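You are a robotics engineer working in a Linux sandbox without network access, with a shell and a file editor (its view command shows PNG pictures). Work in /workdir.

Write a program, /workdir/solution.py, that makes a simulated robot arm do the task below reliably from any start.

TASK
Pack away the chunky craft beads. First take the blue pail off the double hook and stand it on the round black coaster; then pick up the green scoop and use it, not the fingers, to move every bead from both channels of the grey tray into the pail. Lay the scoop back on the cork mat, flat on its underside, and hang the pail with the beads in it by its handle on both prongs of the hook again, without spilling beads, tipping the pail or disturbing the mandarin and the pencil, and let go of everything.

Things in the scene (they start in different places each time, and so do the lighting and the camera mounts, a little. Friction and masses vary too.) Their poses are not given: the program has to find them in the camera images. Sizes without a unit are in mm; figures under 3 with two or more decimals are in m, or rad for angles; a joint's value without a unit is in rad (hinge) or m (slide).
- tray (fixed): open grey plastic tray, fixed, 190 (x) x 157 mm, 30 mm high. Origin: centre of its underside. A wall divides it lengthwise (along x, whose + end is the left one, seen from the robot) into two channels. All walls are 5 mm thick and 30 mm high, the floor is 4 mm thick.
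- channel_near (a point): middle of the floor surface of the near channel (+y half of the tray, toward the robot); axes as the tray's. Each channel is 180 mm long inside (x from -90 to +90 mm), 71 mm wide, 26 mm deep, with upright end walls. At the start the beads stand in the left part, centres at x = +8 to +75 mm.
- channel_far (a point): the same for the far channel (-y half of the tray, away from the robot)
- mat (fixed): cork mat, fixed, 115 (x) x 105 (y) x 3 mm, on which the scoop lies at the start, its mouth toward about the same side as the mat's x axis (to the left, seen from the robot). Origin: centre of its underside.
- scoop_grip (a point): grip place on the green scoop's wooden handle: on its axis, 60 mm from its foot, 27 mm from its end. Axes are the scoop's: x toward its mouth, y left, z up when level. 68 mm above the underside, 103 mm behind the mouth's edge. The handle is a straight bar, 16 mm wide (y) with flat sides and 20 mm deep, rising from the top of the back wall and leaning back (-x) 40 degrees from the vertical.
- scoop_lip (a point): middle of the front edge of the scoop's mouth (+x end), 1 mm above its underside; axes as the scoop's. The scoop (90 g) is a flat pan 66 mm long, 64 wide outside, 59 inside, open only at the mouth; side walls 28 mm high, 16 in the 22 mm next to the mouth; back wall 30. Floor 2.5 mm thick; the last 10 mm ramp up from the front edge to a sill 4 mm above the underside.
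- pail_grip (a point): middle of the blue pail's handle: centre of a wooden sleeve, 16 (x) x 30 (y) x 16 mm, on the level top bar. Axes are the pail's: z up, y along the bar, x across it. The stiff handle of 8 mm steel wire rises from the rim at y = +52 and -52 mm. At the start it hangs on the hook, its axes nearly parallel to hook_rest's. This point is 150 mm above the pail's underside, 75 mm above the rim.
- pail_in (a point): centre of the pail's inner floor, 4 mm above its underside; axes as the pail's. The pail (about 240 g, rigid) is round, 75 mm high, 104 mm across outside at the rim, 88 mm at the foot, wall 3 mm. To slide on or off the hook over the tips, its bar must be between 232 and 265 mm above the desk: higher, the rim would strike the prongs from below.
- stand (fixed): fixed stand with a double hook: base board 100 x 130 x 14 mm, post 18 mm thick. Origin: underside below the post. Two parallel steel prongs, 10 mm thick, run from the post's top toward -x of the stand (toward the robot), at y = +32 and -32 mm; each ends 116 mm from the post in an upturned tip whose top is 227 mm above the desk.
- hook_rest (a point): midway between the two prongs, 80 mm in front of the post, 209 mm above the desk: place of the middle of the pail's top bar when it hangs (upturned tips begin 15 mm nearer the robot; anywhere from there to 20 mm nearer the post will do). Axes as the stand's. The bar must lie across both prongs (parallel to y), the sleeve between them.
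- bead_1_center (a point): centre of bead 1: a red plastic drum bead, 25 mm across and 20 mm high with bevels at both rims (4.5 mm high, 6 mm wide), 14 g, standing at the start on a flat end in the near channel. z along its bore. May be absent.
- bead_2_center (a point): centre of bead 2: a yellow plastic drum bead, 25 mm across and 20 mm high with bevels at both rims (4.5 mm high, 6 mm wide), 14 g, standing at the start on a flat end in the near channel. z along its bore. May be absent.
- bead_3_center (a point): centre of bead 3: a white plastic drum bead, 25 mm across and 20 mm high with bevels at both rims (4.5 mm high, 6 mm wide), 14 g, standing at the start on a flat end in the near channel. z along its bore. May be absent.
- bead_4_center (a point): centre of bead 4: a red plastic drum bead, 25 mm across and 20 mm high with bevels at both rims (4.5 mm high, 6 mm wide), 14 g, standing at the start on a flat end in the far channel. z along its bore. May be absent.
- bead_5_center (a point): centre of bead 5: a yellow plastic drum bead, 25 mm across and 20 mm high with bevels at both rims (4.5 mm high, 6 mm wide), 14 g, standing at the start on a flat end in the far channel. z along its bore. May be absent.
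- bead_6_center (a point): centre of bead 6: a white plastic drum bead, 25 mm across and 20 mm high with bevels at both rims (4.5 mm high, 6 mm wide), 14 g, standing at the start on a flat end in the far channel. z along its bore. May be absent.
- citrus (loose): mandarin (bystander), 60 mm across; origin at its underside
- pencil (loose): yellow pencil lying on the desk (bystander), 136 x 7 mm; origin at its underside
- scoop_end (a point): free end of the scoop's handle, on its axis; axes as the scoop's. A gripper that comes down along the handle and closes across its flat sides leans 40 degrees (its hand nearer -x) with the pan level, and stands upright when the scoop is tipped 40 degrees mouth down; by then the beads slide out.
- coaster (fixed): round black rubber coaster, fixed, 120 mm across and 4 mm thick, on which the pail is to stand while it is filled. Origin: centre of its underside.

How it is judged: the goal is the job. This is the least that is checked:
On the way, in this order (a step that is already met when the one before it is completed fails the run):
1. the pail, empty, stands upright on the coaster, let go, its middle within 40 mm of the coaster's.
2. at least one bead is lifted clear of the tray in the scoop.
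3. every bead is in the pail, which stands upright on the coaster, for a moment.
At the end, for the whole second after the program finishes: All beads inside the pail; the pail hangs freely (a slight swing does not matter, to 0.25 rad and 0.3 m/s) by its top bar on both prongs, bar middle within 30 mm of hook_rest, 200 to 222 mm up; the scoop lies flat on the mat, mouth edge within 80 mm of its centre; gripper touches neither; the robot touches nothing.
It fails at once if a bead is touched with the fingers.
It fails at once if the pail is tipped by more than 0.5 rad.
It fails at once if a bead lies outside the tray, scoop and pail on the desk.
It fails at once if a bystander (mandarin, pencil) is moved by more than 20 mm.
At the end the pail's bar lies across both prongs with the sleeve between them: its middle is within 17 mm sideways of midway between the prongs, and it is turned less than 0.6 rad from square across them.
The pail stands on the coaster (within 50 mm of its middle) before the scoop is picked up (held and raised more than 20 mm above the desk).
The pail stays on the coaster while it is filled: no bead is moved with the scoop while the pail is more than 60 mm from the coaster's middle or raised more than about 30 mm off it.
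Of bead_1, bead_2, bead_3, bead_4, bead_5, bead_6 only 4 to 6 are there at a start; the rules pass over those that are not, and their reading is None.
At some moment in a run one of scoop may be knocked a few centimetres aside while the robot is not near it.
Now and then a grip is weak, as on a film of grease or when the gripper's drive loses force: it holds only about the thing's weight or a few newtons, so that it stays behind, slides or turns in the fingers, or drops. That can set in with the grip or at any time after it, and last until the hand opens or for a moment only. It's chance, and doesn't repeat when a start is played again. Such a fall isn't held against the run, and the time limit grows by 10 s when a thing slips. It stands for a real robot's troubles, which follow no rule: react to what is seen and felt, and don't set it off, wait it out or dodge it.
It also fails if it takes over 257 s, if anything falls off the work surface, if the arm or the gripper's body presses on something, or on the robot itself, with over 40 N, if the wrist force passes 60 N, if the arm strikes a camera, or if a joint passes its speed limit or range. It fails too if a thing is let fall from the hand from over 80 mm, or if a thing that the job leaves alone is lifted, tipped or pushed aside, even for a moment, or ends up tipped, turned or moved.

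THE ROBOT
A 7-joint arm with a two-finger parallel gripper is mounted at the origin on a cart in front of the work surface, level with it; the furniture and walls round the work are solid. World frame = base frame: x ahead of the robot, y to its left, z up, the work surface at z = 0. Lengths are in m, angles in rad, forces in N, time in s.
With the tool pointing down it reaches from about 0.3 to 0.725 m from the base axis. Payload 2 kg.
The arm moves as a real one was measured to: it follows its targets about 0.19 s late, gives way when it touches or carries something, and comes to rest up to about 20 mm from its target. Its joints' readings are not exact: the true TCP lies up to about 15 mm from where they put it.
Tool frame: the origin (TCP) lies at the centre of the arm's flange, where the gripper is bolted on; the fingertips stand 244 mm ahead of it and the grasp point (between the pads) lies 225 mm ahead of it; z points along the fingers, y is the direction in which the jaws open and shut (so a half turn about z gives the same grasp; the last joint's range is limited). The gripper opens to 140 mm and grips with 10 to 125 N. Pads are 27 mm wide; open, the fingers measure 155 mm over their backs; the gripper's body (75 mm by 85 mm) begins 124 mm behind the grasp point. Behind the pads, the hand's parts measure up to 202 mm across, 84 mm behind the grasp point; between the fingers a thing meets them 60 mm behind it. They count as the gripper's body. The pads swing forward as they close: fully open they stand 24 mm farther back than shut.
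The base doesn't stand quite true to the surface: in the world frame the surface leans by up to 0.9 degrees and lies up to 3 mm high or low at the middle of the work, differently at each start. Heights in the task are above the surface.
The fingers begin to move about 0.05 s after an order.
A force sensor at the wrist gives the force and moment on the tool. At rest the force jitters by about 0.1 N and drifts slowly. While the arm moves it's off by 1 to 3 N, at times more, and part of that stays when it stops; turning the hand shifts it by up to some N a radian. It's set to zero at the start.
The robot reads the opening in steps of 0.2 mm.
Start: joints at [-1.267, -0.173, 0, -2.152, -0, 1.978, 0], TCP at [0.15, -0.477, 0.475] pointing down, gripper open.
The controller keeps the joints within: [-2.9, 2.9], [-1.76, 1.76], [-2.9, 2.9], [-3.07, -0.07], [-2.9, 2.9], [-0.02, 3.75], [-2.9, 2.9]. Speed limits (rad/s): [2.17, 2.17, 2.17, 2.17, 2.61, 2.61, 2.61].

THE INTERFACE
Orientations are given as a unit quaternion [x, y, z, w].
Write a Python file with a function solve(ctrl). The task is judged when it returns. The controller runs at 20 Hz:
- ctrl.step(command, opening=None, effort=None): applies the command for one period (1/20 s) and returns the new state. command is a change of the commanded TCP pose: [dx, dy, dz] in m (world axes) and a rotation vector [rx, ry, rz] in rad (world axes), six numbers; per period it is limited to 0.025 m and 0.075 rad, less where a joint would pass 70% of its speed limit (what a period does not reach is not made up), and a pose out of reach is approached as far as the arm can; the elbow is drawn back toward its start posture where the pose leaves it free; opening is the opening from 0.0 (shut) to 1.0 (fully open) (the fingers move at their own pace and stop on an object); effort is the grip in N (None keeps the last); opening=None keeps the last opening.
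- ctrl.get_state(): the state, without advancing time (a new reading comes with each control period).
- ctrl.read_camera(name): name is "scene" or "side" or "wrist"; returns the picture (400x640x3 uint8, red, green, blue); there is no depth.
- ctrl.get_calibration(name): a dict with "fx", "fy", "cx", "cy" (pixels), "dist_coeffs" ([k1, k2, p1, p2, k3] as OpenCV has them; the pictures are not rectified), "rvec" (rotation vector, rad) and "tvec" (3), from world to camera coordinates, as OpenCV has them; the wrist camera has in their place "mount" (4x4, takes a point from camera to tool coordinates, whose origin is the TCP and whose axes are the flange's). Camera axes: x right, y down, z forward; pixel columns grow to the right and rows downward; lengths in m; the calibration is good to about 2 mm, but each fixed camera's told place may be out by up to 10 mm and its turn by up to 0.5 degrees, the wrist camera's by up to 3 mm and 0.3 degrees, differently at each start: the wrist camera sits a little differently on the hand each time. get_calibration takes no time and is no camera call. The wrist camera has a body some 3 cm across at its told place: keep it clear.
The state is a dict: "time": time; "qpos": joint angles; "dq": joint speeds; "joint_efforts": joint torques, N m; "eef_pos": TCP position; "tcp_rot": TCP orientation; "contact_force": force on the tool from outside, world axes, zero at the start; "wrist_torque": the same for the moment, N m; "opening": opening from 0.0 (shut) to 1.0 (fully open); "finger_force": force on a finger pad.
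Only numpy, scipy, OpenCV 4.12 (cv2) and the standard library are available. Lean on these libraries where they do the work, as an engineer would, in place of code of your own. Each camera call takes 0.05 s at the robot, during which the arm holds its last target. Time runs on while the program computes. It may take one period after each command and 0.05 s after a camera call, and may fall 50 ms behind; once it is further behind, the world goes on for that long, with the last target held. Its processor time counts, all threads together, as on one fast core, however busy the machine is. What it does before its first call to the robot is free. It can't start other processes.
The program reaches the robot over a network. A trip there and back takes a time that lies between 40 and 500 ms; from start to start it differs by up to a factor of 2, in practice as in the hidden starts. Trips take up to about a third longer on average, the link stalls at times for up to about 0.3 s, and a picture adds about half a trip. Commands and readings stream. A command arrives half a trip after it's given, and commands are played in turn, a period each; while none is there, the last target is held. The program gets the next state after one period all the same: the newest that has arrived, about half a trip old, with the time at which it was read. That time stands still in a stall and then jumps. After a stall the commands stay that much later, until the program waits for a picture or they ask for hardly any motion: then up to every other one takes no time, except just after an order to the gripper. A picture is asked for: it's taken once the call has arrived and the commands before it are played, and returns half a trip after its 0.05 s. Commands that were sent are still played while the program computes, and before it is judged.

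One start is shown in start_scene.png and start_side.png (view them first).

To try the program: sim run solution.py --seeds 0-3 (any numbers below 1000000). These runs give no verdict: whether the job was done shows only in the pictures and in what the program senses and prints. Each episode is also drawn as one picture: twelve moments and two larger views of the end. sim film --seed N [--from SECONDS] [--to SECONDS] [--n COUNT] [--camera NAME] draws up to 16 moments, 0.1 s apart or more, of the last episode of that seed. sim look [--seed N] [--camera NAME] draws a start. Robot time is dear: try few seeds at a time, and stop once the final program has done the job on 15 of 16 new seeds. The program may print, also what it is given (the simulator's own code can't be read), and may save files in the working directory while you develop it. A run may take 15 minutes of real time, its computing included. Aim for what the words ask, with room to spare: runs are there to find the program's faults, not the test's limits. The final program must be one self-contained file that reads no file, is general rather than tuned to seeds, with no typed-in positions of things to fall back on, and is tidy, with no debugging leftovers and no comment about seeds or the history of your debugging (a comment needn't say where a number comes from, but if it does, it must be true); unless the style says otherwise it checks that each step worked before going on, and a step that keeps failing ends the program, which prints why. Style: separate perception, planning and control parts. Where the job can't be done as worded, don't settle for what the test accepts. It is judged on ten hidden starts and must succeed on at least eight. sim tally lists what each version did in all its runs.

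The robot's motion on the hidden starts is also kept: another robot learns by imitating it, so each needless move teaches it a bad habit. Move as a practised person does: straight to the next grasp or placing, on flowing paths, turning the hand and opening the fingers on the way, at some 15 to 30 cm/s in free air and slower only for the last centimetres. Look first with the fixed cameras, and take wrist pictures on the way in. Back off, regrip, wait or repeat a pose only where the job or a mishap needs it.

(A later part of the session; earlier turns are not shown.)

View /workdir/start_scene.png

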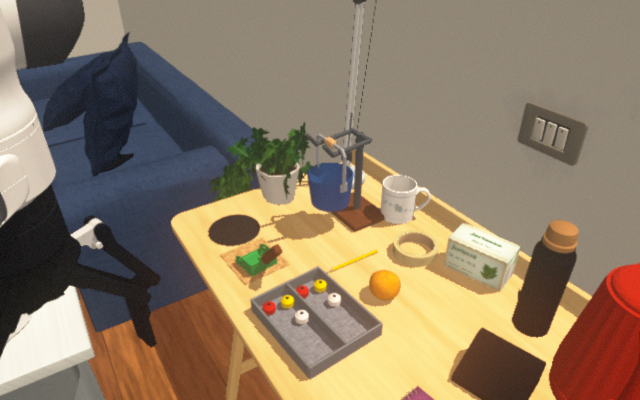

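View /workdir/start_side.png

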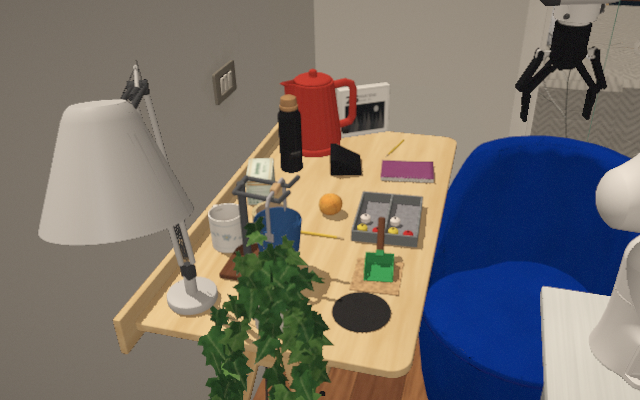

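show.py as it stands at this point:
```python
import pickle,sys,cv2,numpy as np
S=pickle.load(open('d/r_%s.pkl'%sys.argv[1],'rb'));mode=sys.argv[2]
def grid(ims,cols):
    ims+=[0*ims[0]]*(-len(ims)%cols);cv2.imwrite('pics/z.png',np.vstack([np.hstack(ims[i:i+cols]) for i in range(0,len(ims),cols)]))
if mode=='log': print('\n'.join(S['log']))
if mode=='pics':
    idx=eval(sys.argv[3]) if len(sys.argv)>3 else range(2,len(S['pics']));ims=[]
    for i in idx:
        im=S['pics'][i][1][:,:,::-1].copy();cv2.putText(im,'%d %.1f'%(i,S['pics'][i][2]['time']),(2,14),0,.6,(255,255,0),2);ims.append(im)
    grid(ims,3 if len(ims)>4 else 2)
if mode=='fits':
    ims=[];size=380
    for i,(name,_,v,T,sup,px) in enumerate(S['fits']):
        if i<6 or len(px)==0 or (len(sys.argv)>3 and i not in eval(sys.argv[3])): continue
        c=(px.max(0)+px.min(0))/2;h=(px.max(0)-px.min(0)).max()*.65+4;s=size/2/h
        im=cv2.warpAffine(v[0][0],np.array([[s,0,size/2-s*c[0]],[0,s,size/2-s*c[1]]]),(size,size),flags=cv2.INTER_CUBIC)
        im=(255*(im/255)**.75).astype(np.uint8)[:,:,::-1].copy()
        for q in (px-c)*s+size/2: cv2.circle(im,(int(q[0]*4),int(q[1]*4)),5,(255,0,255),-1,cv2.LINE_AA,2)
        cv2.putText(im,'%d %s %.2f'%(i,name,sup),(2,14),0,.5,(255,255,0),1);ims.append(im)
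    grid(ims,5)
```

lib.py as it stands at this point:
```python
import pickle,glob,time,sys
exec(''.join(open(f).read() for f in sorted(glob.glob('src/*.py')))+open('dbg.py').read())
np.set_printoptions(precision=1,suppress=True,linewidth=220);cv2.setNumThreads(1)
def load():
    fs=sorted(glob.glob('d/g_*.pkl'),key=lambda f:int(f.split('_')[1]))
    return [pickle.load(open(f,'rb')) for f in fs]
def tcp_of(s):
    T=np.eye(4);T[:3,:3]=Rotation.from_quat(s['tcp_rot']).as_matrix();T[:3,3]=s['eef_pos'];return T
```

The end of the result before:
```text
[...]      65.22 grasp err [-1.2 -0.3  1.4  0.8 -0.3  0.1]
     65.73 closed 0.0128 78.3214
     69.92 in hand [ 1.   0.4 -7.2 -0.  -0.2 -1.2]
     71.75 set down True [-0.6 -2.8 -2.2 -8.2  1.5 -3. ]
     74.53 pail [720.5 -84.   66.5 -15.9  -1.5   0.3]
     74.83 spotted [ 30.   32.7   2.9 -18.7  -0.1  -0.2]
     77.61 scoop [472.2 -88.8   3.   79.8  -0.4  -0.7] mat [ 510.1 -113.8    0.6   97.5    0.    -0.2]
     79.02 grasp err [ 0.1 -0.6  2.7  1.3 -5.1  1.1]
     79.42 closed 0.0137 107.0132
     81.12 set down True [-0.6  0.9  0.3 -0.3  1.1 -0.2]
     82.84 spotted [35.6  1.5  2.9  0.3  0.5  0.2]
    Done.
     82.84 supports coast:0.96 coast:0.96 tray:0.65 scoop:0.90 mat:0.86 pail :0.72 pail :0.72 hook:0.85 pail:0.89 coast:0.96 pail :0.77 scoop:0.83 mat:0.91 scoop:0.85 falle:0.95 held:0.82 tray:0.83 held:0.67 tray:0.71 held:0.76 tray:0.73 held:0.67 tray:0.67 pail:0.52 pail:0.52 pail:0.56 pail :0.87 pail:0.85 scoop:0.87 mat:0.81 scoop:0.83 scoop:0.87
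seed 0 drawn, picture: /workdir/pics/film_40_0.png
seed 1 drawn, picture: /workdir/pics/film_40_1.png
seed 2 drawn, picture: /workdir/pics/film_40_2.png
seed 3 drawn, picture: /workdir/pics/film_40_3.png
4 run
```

```bash
cd /workdir; python3 show.py 151310 log | sed -n '/floor/,/swept/p' | head -48 | awk 'NR%2==1'; python3 show.py 141080 fits "range(6,32)"; cp pics/z.png pics/y.png;  python3 show.py 179616 pics "[6,7,8,9]"
```

View /workdir/pics/y.png

View /workdir/pics/z.png

```text
 22.94 floor [-13.6  -1.3   4.3] 2.1603
 23.04   [-13.9  -1.4   4.3] [ 0.7  0.1 -2. ] [-0.3  0.8  4.2] [7.8 1.6 0.7]
 23.15   [-14.   -1.4   4.1] [ 0.7  0.2 -2. ] [0.2 0.9 6. ] [8.  2.4 1. ]
 23.25   [-13.9  -1.4   4.1] [ 0.7  0.3 -2. ] [0.1 0.8 6.8] [7.3 2.3 1. ]
 23.35   [-13.8  -1.3   4.1] [ 0.7  0.5 -2. ] [-0.3  0.8  7.4] [5.1 0.5 0.6]
 23.45   [-12.8  -1.1   4.9] [ 0.7  0.5 -2. ] [-0.8  0.3  6. ] [-0.7 -2.4 -0.2]
 23.55   [-7.8  0.9  5. ] [ 0.7  0.5 -2. ] [-1.  -0.3  2.7] [-1.  -4.6 -0.4]
 23.64   [-1.7  1.2  4.9] [ 0.7  0.4 -2. ] [-0.7 -0.8  0.7] [-1.7 -4.4 -0.4]
 23.72   [4.  1.4 4.6] [ 0.7  0.3 -2. ] [-0.6 -1.   0.4] [-2.  -4.4 -0.4]
 23.83   [12.3  1.7  4.2] [ 0.7  0.2 -2. ] [-1.  -0.9  0.8] [-2.8 -3.7 -0.5]
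 23.94   [18.9  1.9  3.7] [ 0.7  0.  -2. ] [-1.5 -0.7  1.1] [-3.5 -3.2 -0.5]
 24.03   [24.3  1.7  3.8] [ 0.7 -0.1 -2. ] [-1.5  0.1  0.5] [-3.8  0.5  0.2]
 24.14   [30.5 -0.1  3.2] [ 0.7 -0.1 -2. ] [-1.4  0.3  1.1] [-2.7  0.4  0.3]
 24.24   [38.7 -1.6  3.5] [ 0.7 -0.  -2. ] [-1.4 -0.1  1.8] [-4.3 -0.7 -0. ]
 24.32   [46.7 -1.9  3.4] [ 0.7  0.1 -2. ] [-1.1 -0.1  1. ] [-3.7 -0.7  0.1]
 24.45   [57.4 -2.2  3.4] [ 0.7  0.3 -2. ] [-1.  -0.   0.6] [-3.9 -0.8 -0. ]
 24.53   [63.9 -2.   3.4] [ 0.7  0.4 -2. ] [-1.1  0.1  0.5] [-3.7 -0.9  0.1]
 24.64   [71.2 -1.5  3.4] [ 0.7  0.6 -2. ] [-1.2 -0.1  0.6] [-5.  -0.8  0.2]
 24.74   [76.6 -1.   3.5] [ 0.7  0.7 -2. ] [-1.5 -0.1  0.4] [-5.8 -1.4 -0. ]
 24.84   [82.3 -0.   3.5] [ 0.7  0.7 -2. ] [-1.2  0.1  0.2] [-4.4 -1.2 -0.1]
 24.93   [87.4  1.   3.4] [ 0.7  0.6 -2. ] [-0.7  0.   0.2] [-4.  -1.3 -0. ]
 25.63 tray [ 502.6 -323.8    2.2   91.4   -0.3    0. ]
 40.19 floor [-15.3  -0.4   2.8] 2.9256
 40.30   [-15.3  -0.5   2.8] [ 0.7  0.  -2. ] [-0.8  0.7  5.3] [5.9 2.6 1.1]
```

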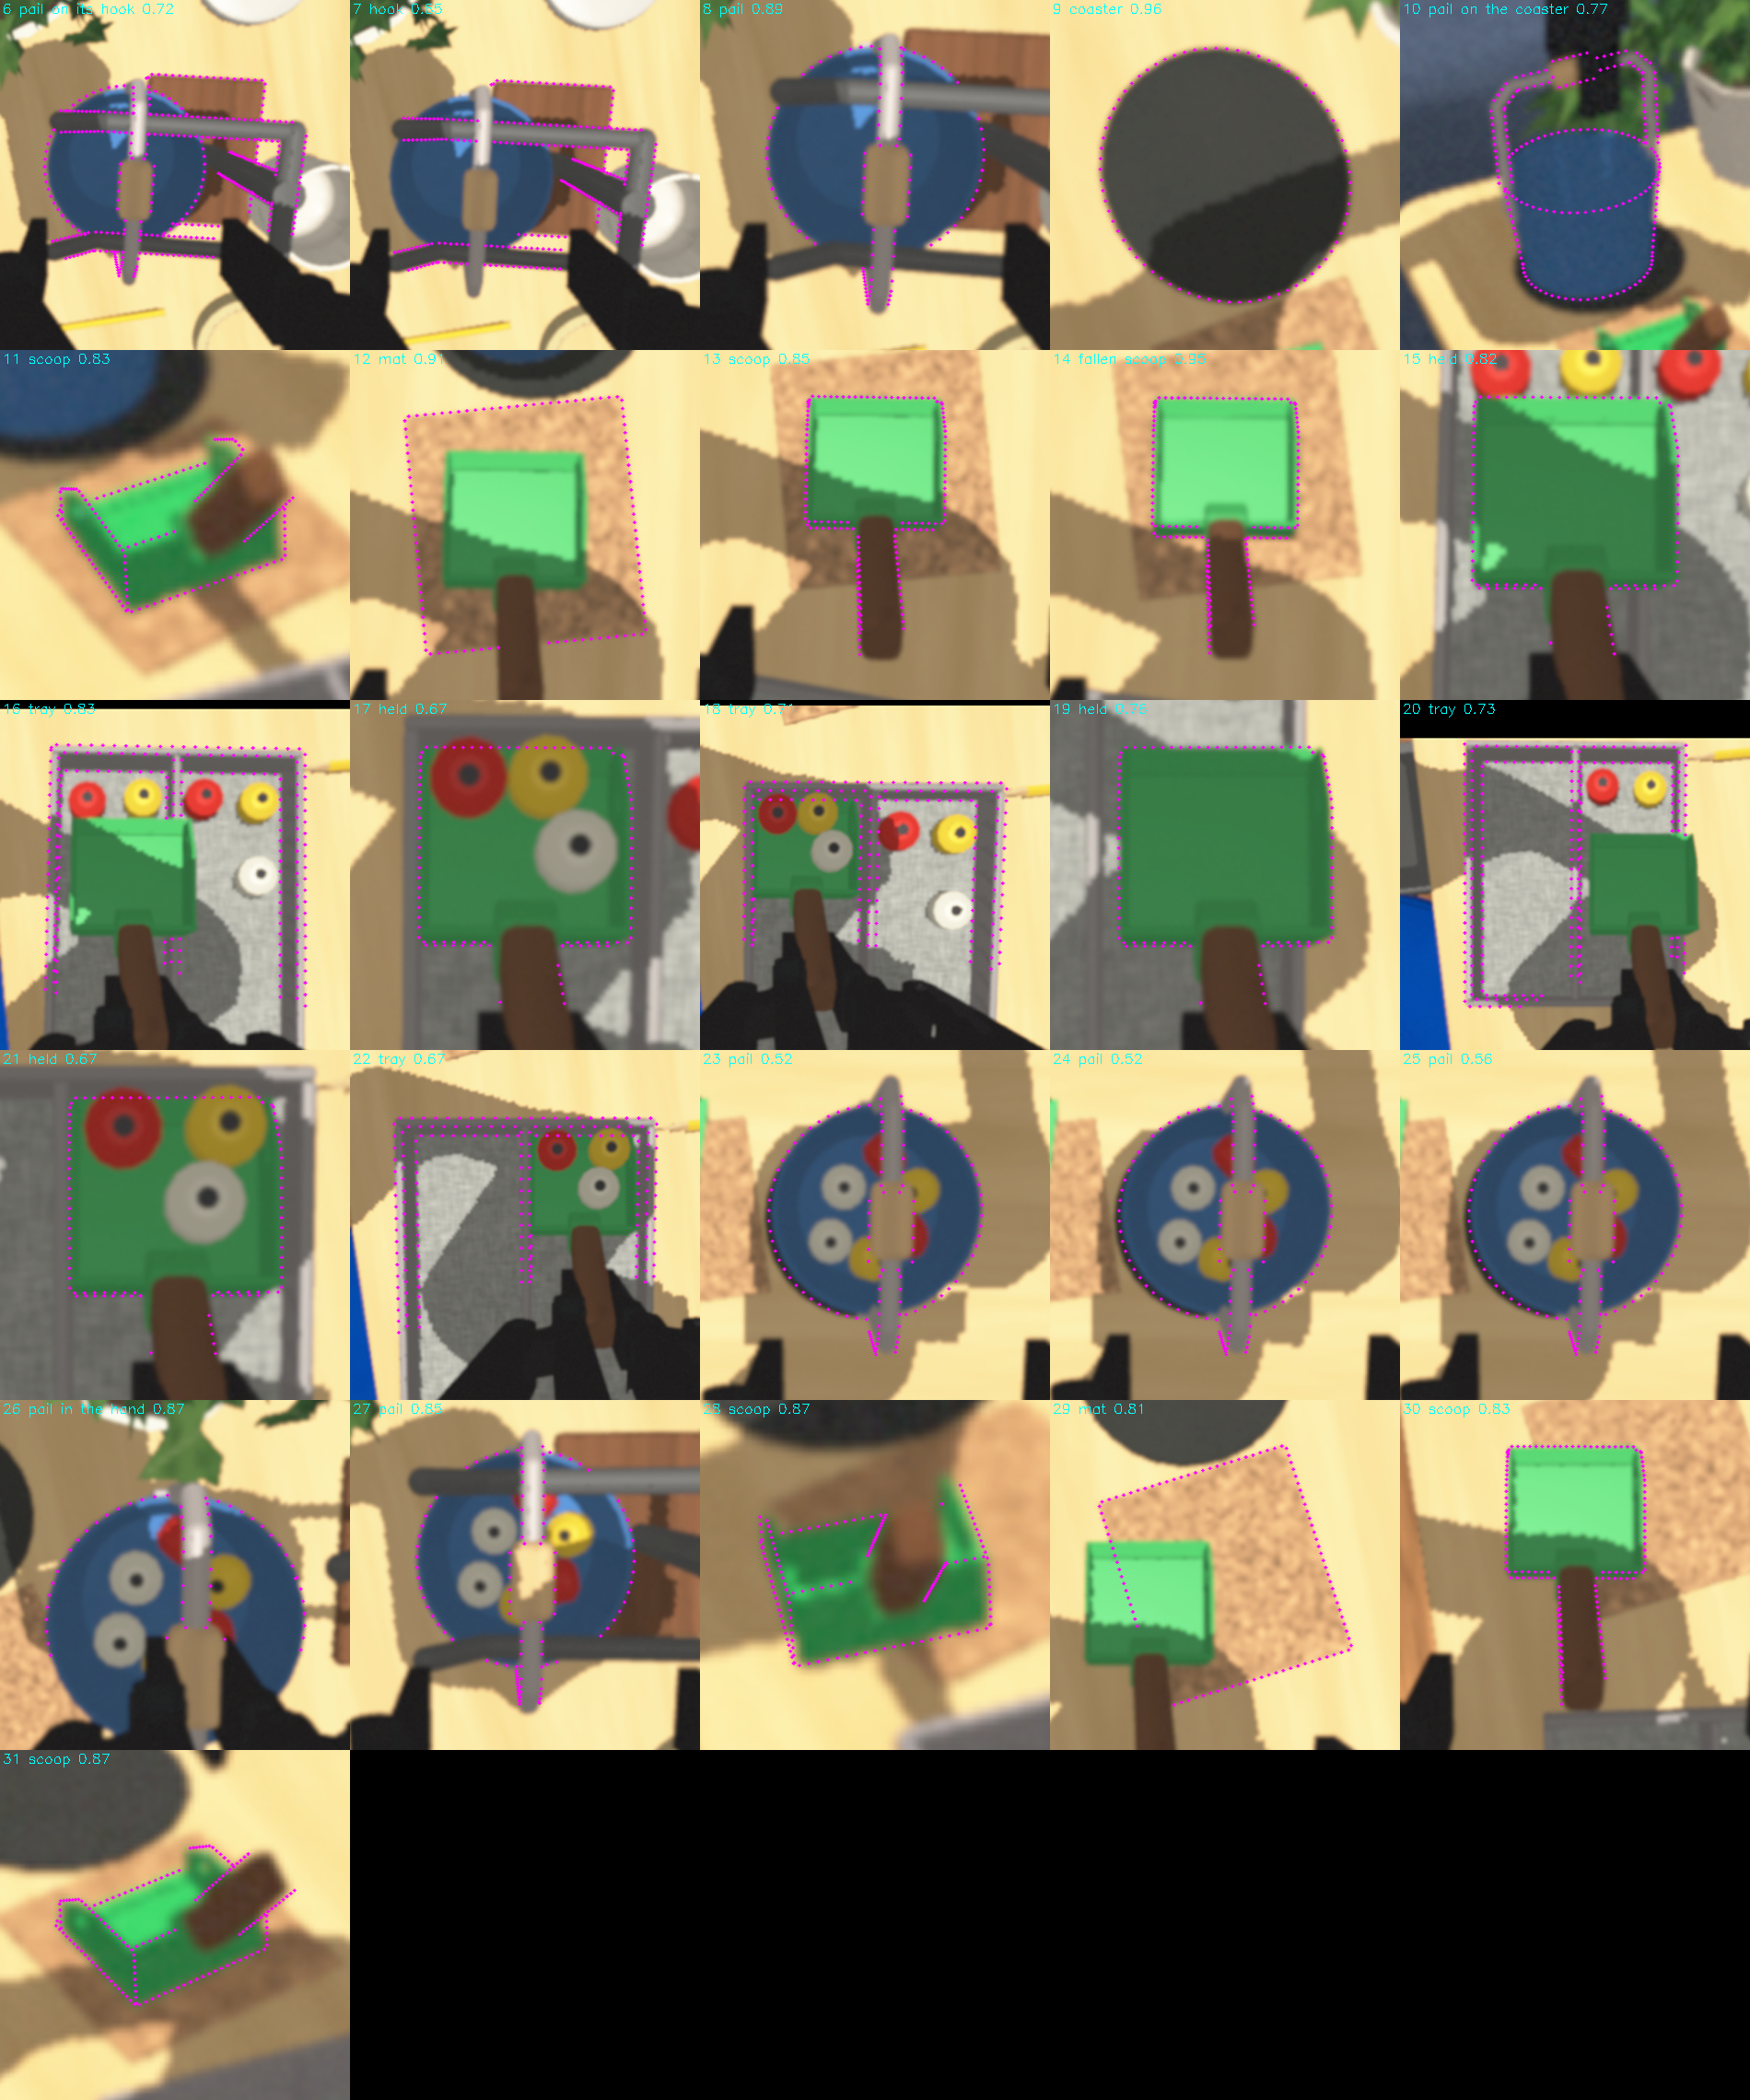

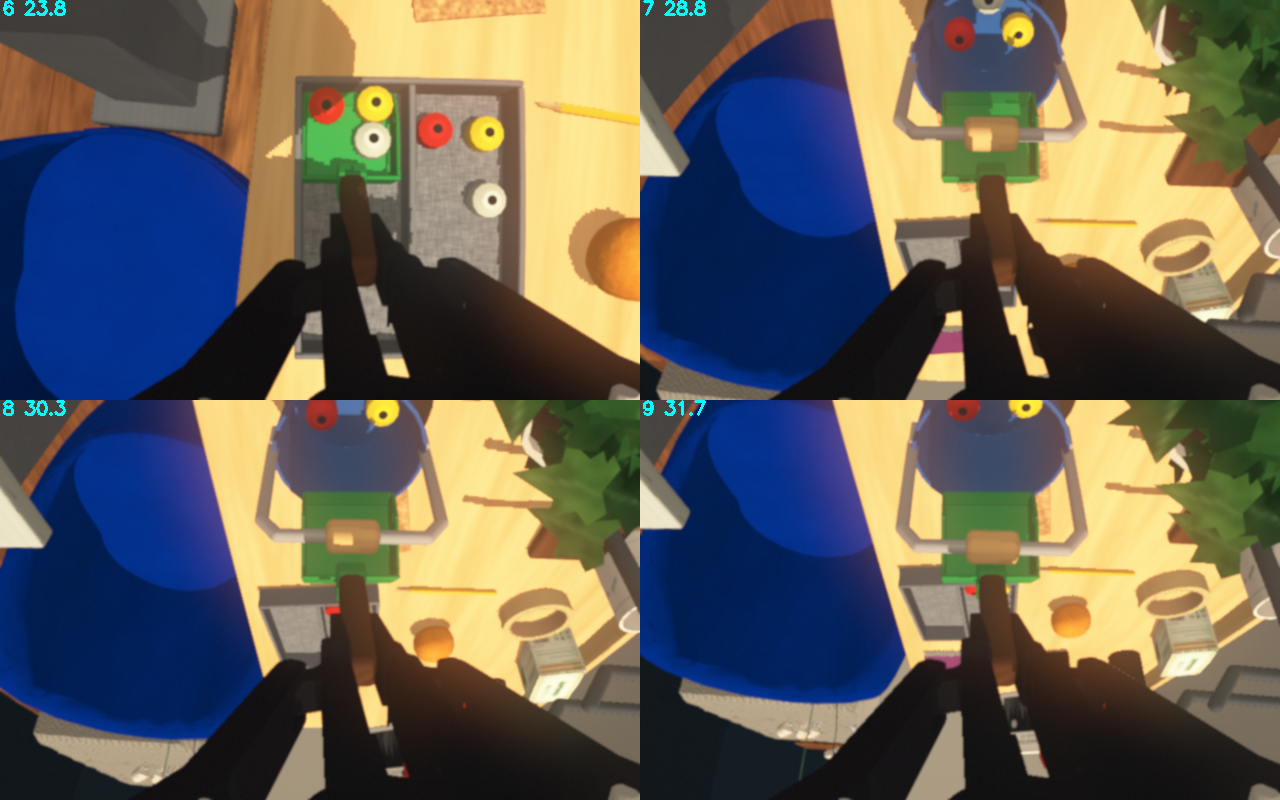

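```bash
cd /workdir; cat >> lib.py <<'E'
def rec(k):
    S=pickle.load(open('d/r_%s.pkl'%k,'rb'));S['V']=[wrist_view(im,S['cal'][n],tcp_of(s),s['opening']*.14) if n=='wrist' else fixed_view(im,S['cal'][n]) for n,im,s in S['pics']];return S
E
cat > p6.py <<'E'
from lib import *
out=[]
for k in (151310,141080,179616,179332):
    S=rec(k);F=S['fits'];g=lambda n,i=0:[f[3] for f in F if f[0]==n][i];print(k)
    v=S['V'][2];st=g('hook')
    p=locate('p',PAIL,[v],g('pail'),.006,.03,.016,[(STAND,st)],FROM_CLOSE,0,8);print(' hook: stand',fmt(st)[2],'pail tied',fmt(g('pail'))[2],'free',fmt(p),FITS[-1][4]);out.append(FITS[-1])
    c=g('coaster',2);P=pose(*c[:3,3],LEFTWARD)@pose(z=.012)
    p=locate('p',PAIL,[S['V'][7]],P,.02,.05,.016,[(SCOOP,tcp_of(S['pics'][7][2])@inv(tcp_of(S['pics'][6][2]))@g('held',1))],FROM_CLOSE,0,8);out.append(FITS[-1])
    print(' coaster',fmt(c)[:3],'pour view pail',fmt(p),FITS[-1][4],'lip',fmt(inv(p)@tcp_of(S['pics'][7][2])@inv(tcp_of(S['pics'][6][2]))@g('held',1)))
    i=[i for i,(n,_,s) in enumerate(S['pics']) if n=='wrist' and abs(s['qpos'][6])<.4 and s['opening']>.4]
    if i:
        v=S['V'][i[0]];p=locate('p',PAIL,[v],P,.012,.05,.016,[],FROM_CLOSE,0,8);out.append(FITS[-1]);m=locate('m',MAT,[v],g('mat',1),.012,.05,.016,[],FROM_CLOSE,0,8);print(' on coaster',fmt(p),FITS[-2][4],'mat',fmt(m))
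sheet(out,5,380)
E
python3 p6.py
```

View /workdir/pics/z.png

```text
151310
 hook: stand 6.3 pail tied 65.1 free [ 718.2 -103.6   63.6  -10.9   -1.3    0.1] 0.8956521739130435
 coaster [538.6  11.3  -2. ] pour view pail [540.2  13.5  13.5  88.8  -0.5  -0.9] 0.7338129496402878 lip [-16.   -0.8  71.    2.   50.5   1.2]
 on coaster [536.7  12.9   6.1  89.9   0.9  -0.3] 0.7723577235772358 mat [ 529.9 -115.3    8.1   84.1   -0.    -0.1]
141080
 hook: stand 9.3 pail tied 67.2 free [719.3 -82.3  64.4 -14.5  -1.7  -0.7] 0.908256880733945
 coaster [508.5  10.   -5. ] pour view pail [488.5 -10.1  -9.8  85.2   0.    0. ] 0.0 lip [-171.6    3.   -39.5   -3.5    9.6   -0.6]
 on coaster [506.1   9.5   4.7  89.8   1.   -0.1] 0.8130081300813008 mat [ 514.4 -111.7    7.1   96.9    0.1   -0.2]
179616
 hook: stand 7.7 pail tied 68.2 free [707.4 -94.8  62.2  -1.9   0.   -1. ] 0.8727272727272727
 coaster [523.6  12.9  -0. ] pour view pail [522.5  21.5  13.7  89.6   0.   -0.7] 0.7142857142857143 lip [-20.9  -2.3  75.2   0.8  49.6   0.8]
179332
 hook: stand 12.5 pail tied 71.7 free [ 714.2 -101.3   66.8  -15.    -0.7   -0.4] 0.8899082568807339
 coaster [550.2  18.    1.9] pour view pail [550.9  24.1  17.2  88.9  -0.6  -0.9] 0.6717557251908397 lip [-21.8  -1.5  75.4   1.8  50.9   1.2]
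```

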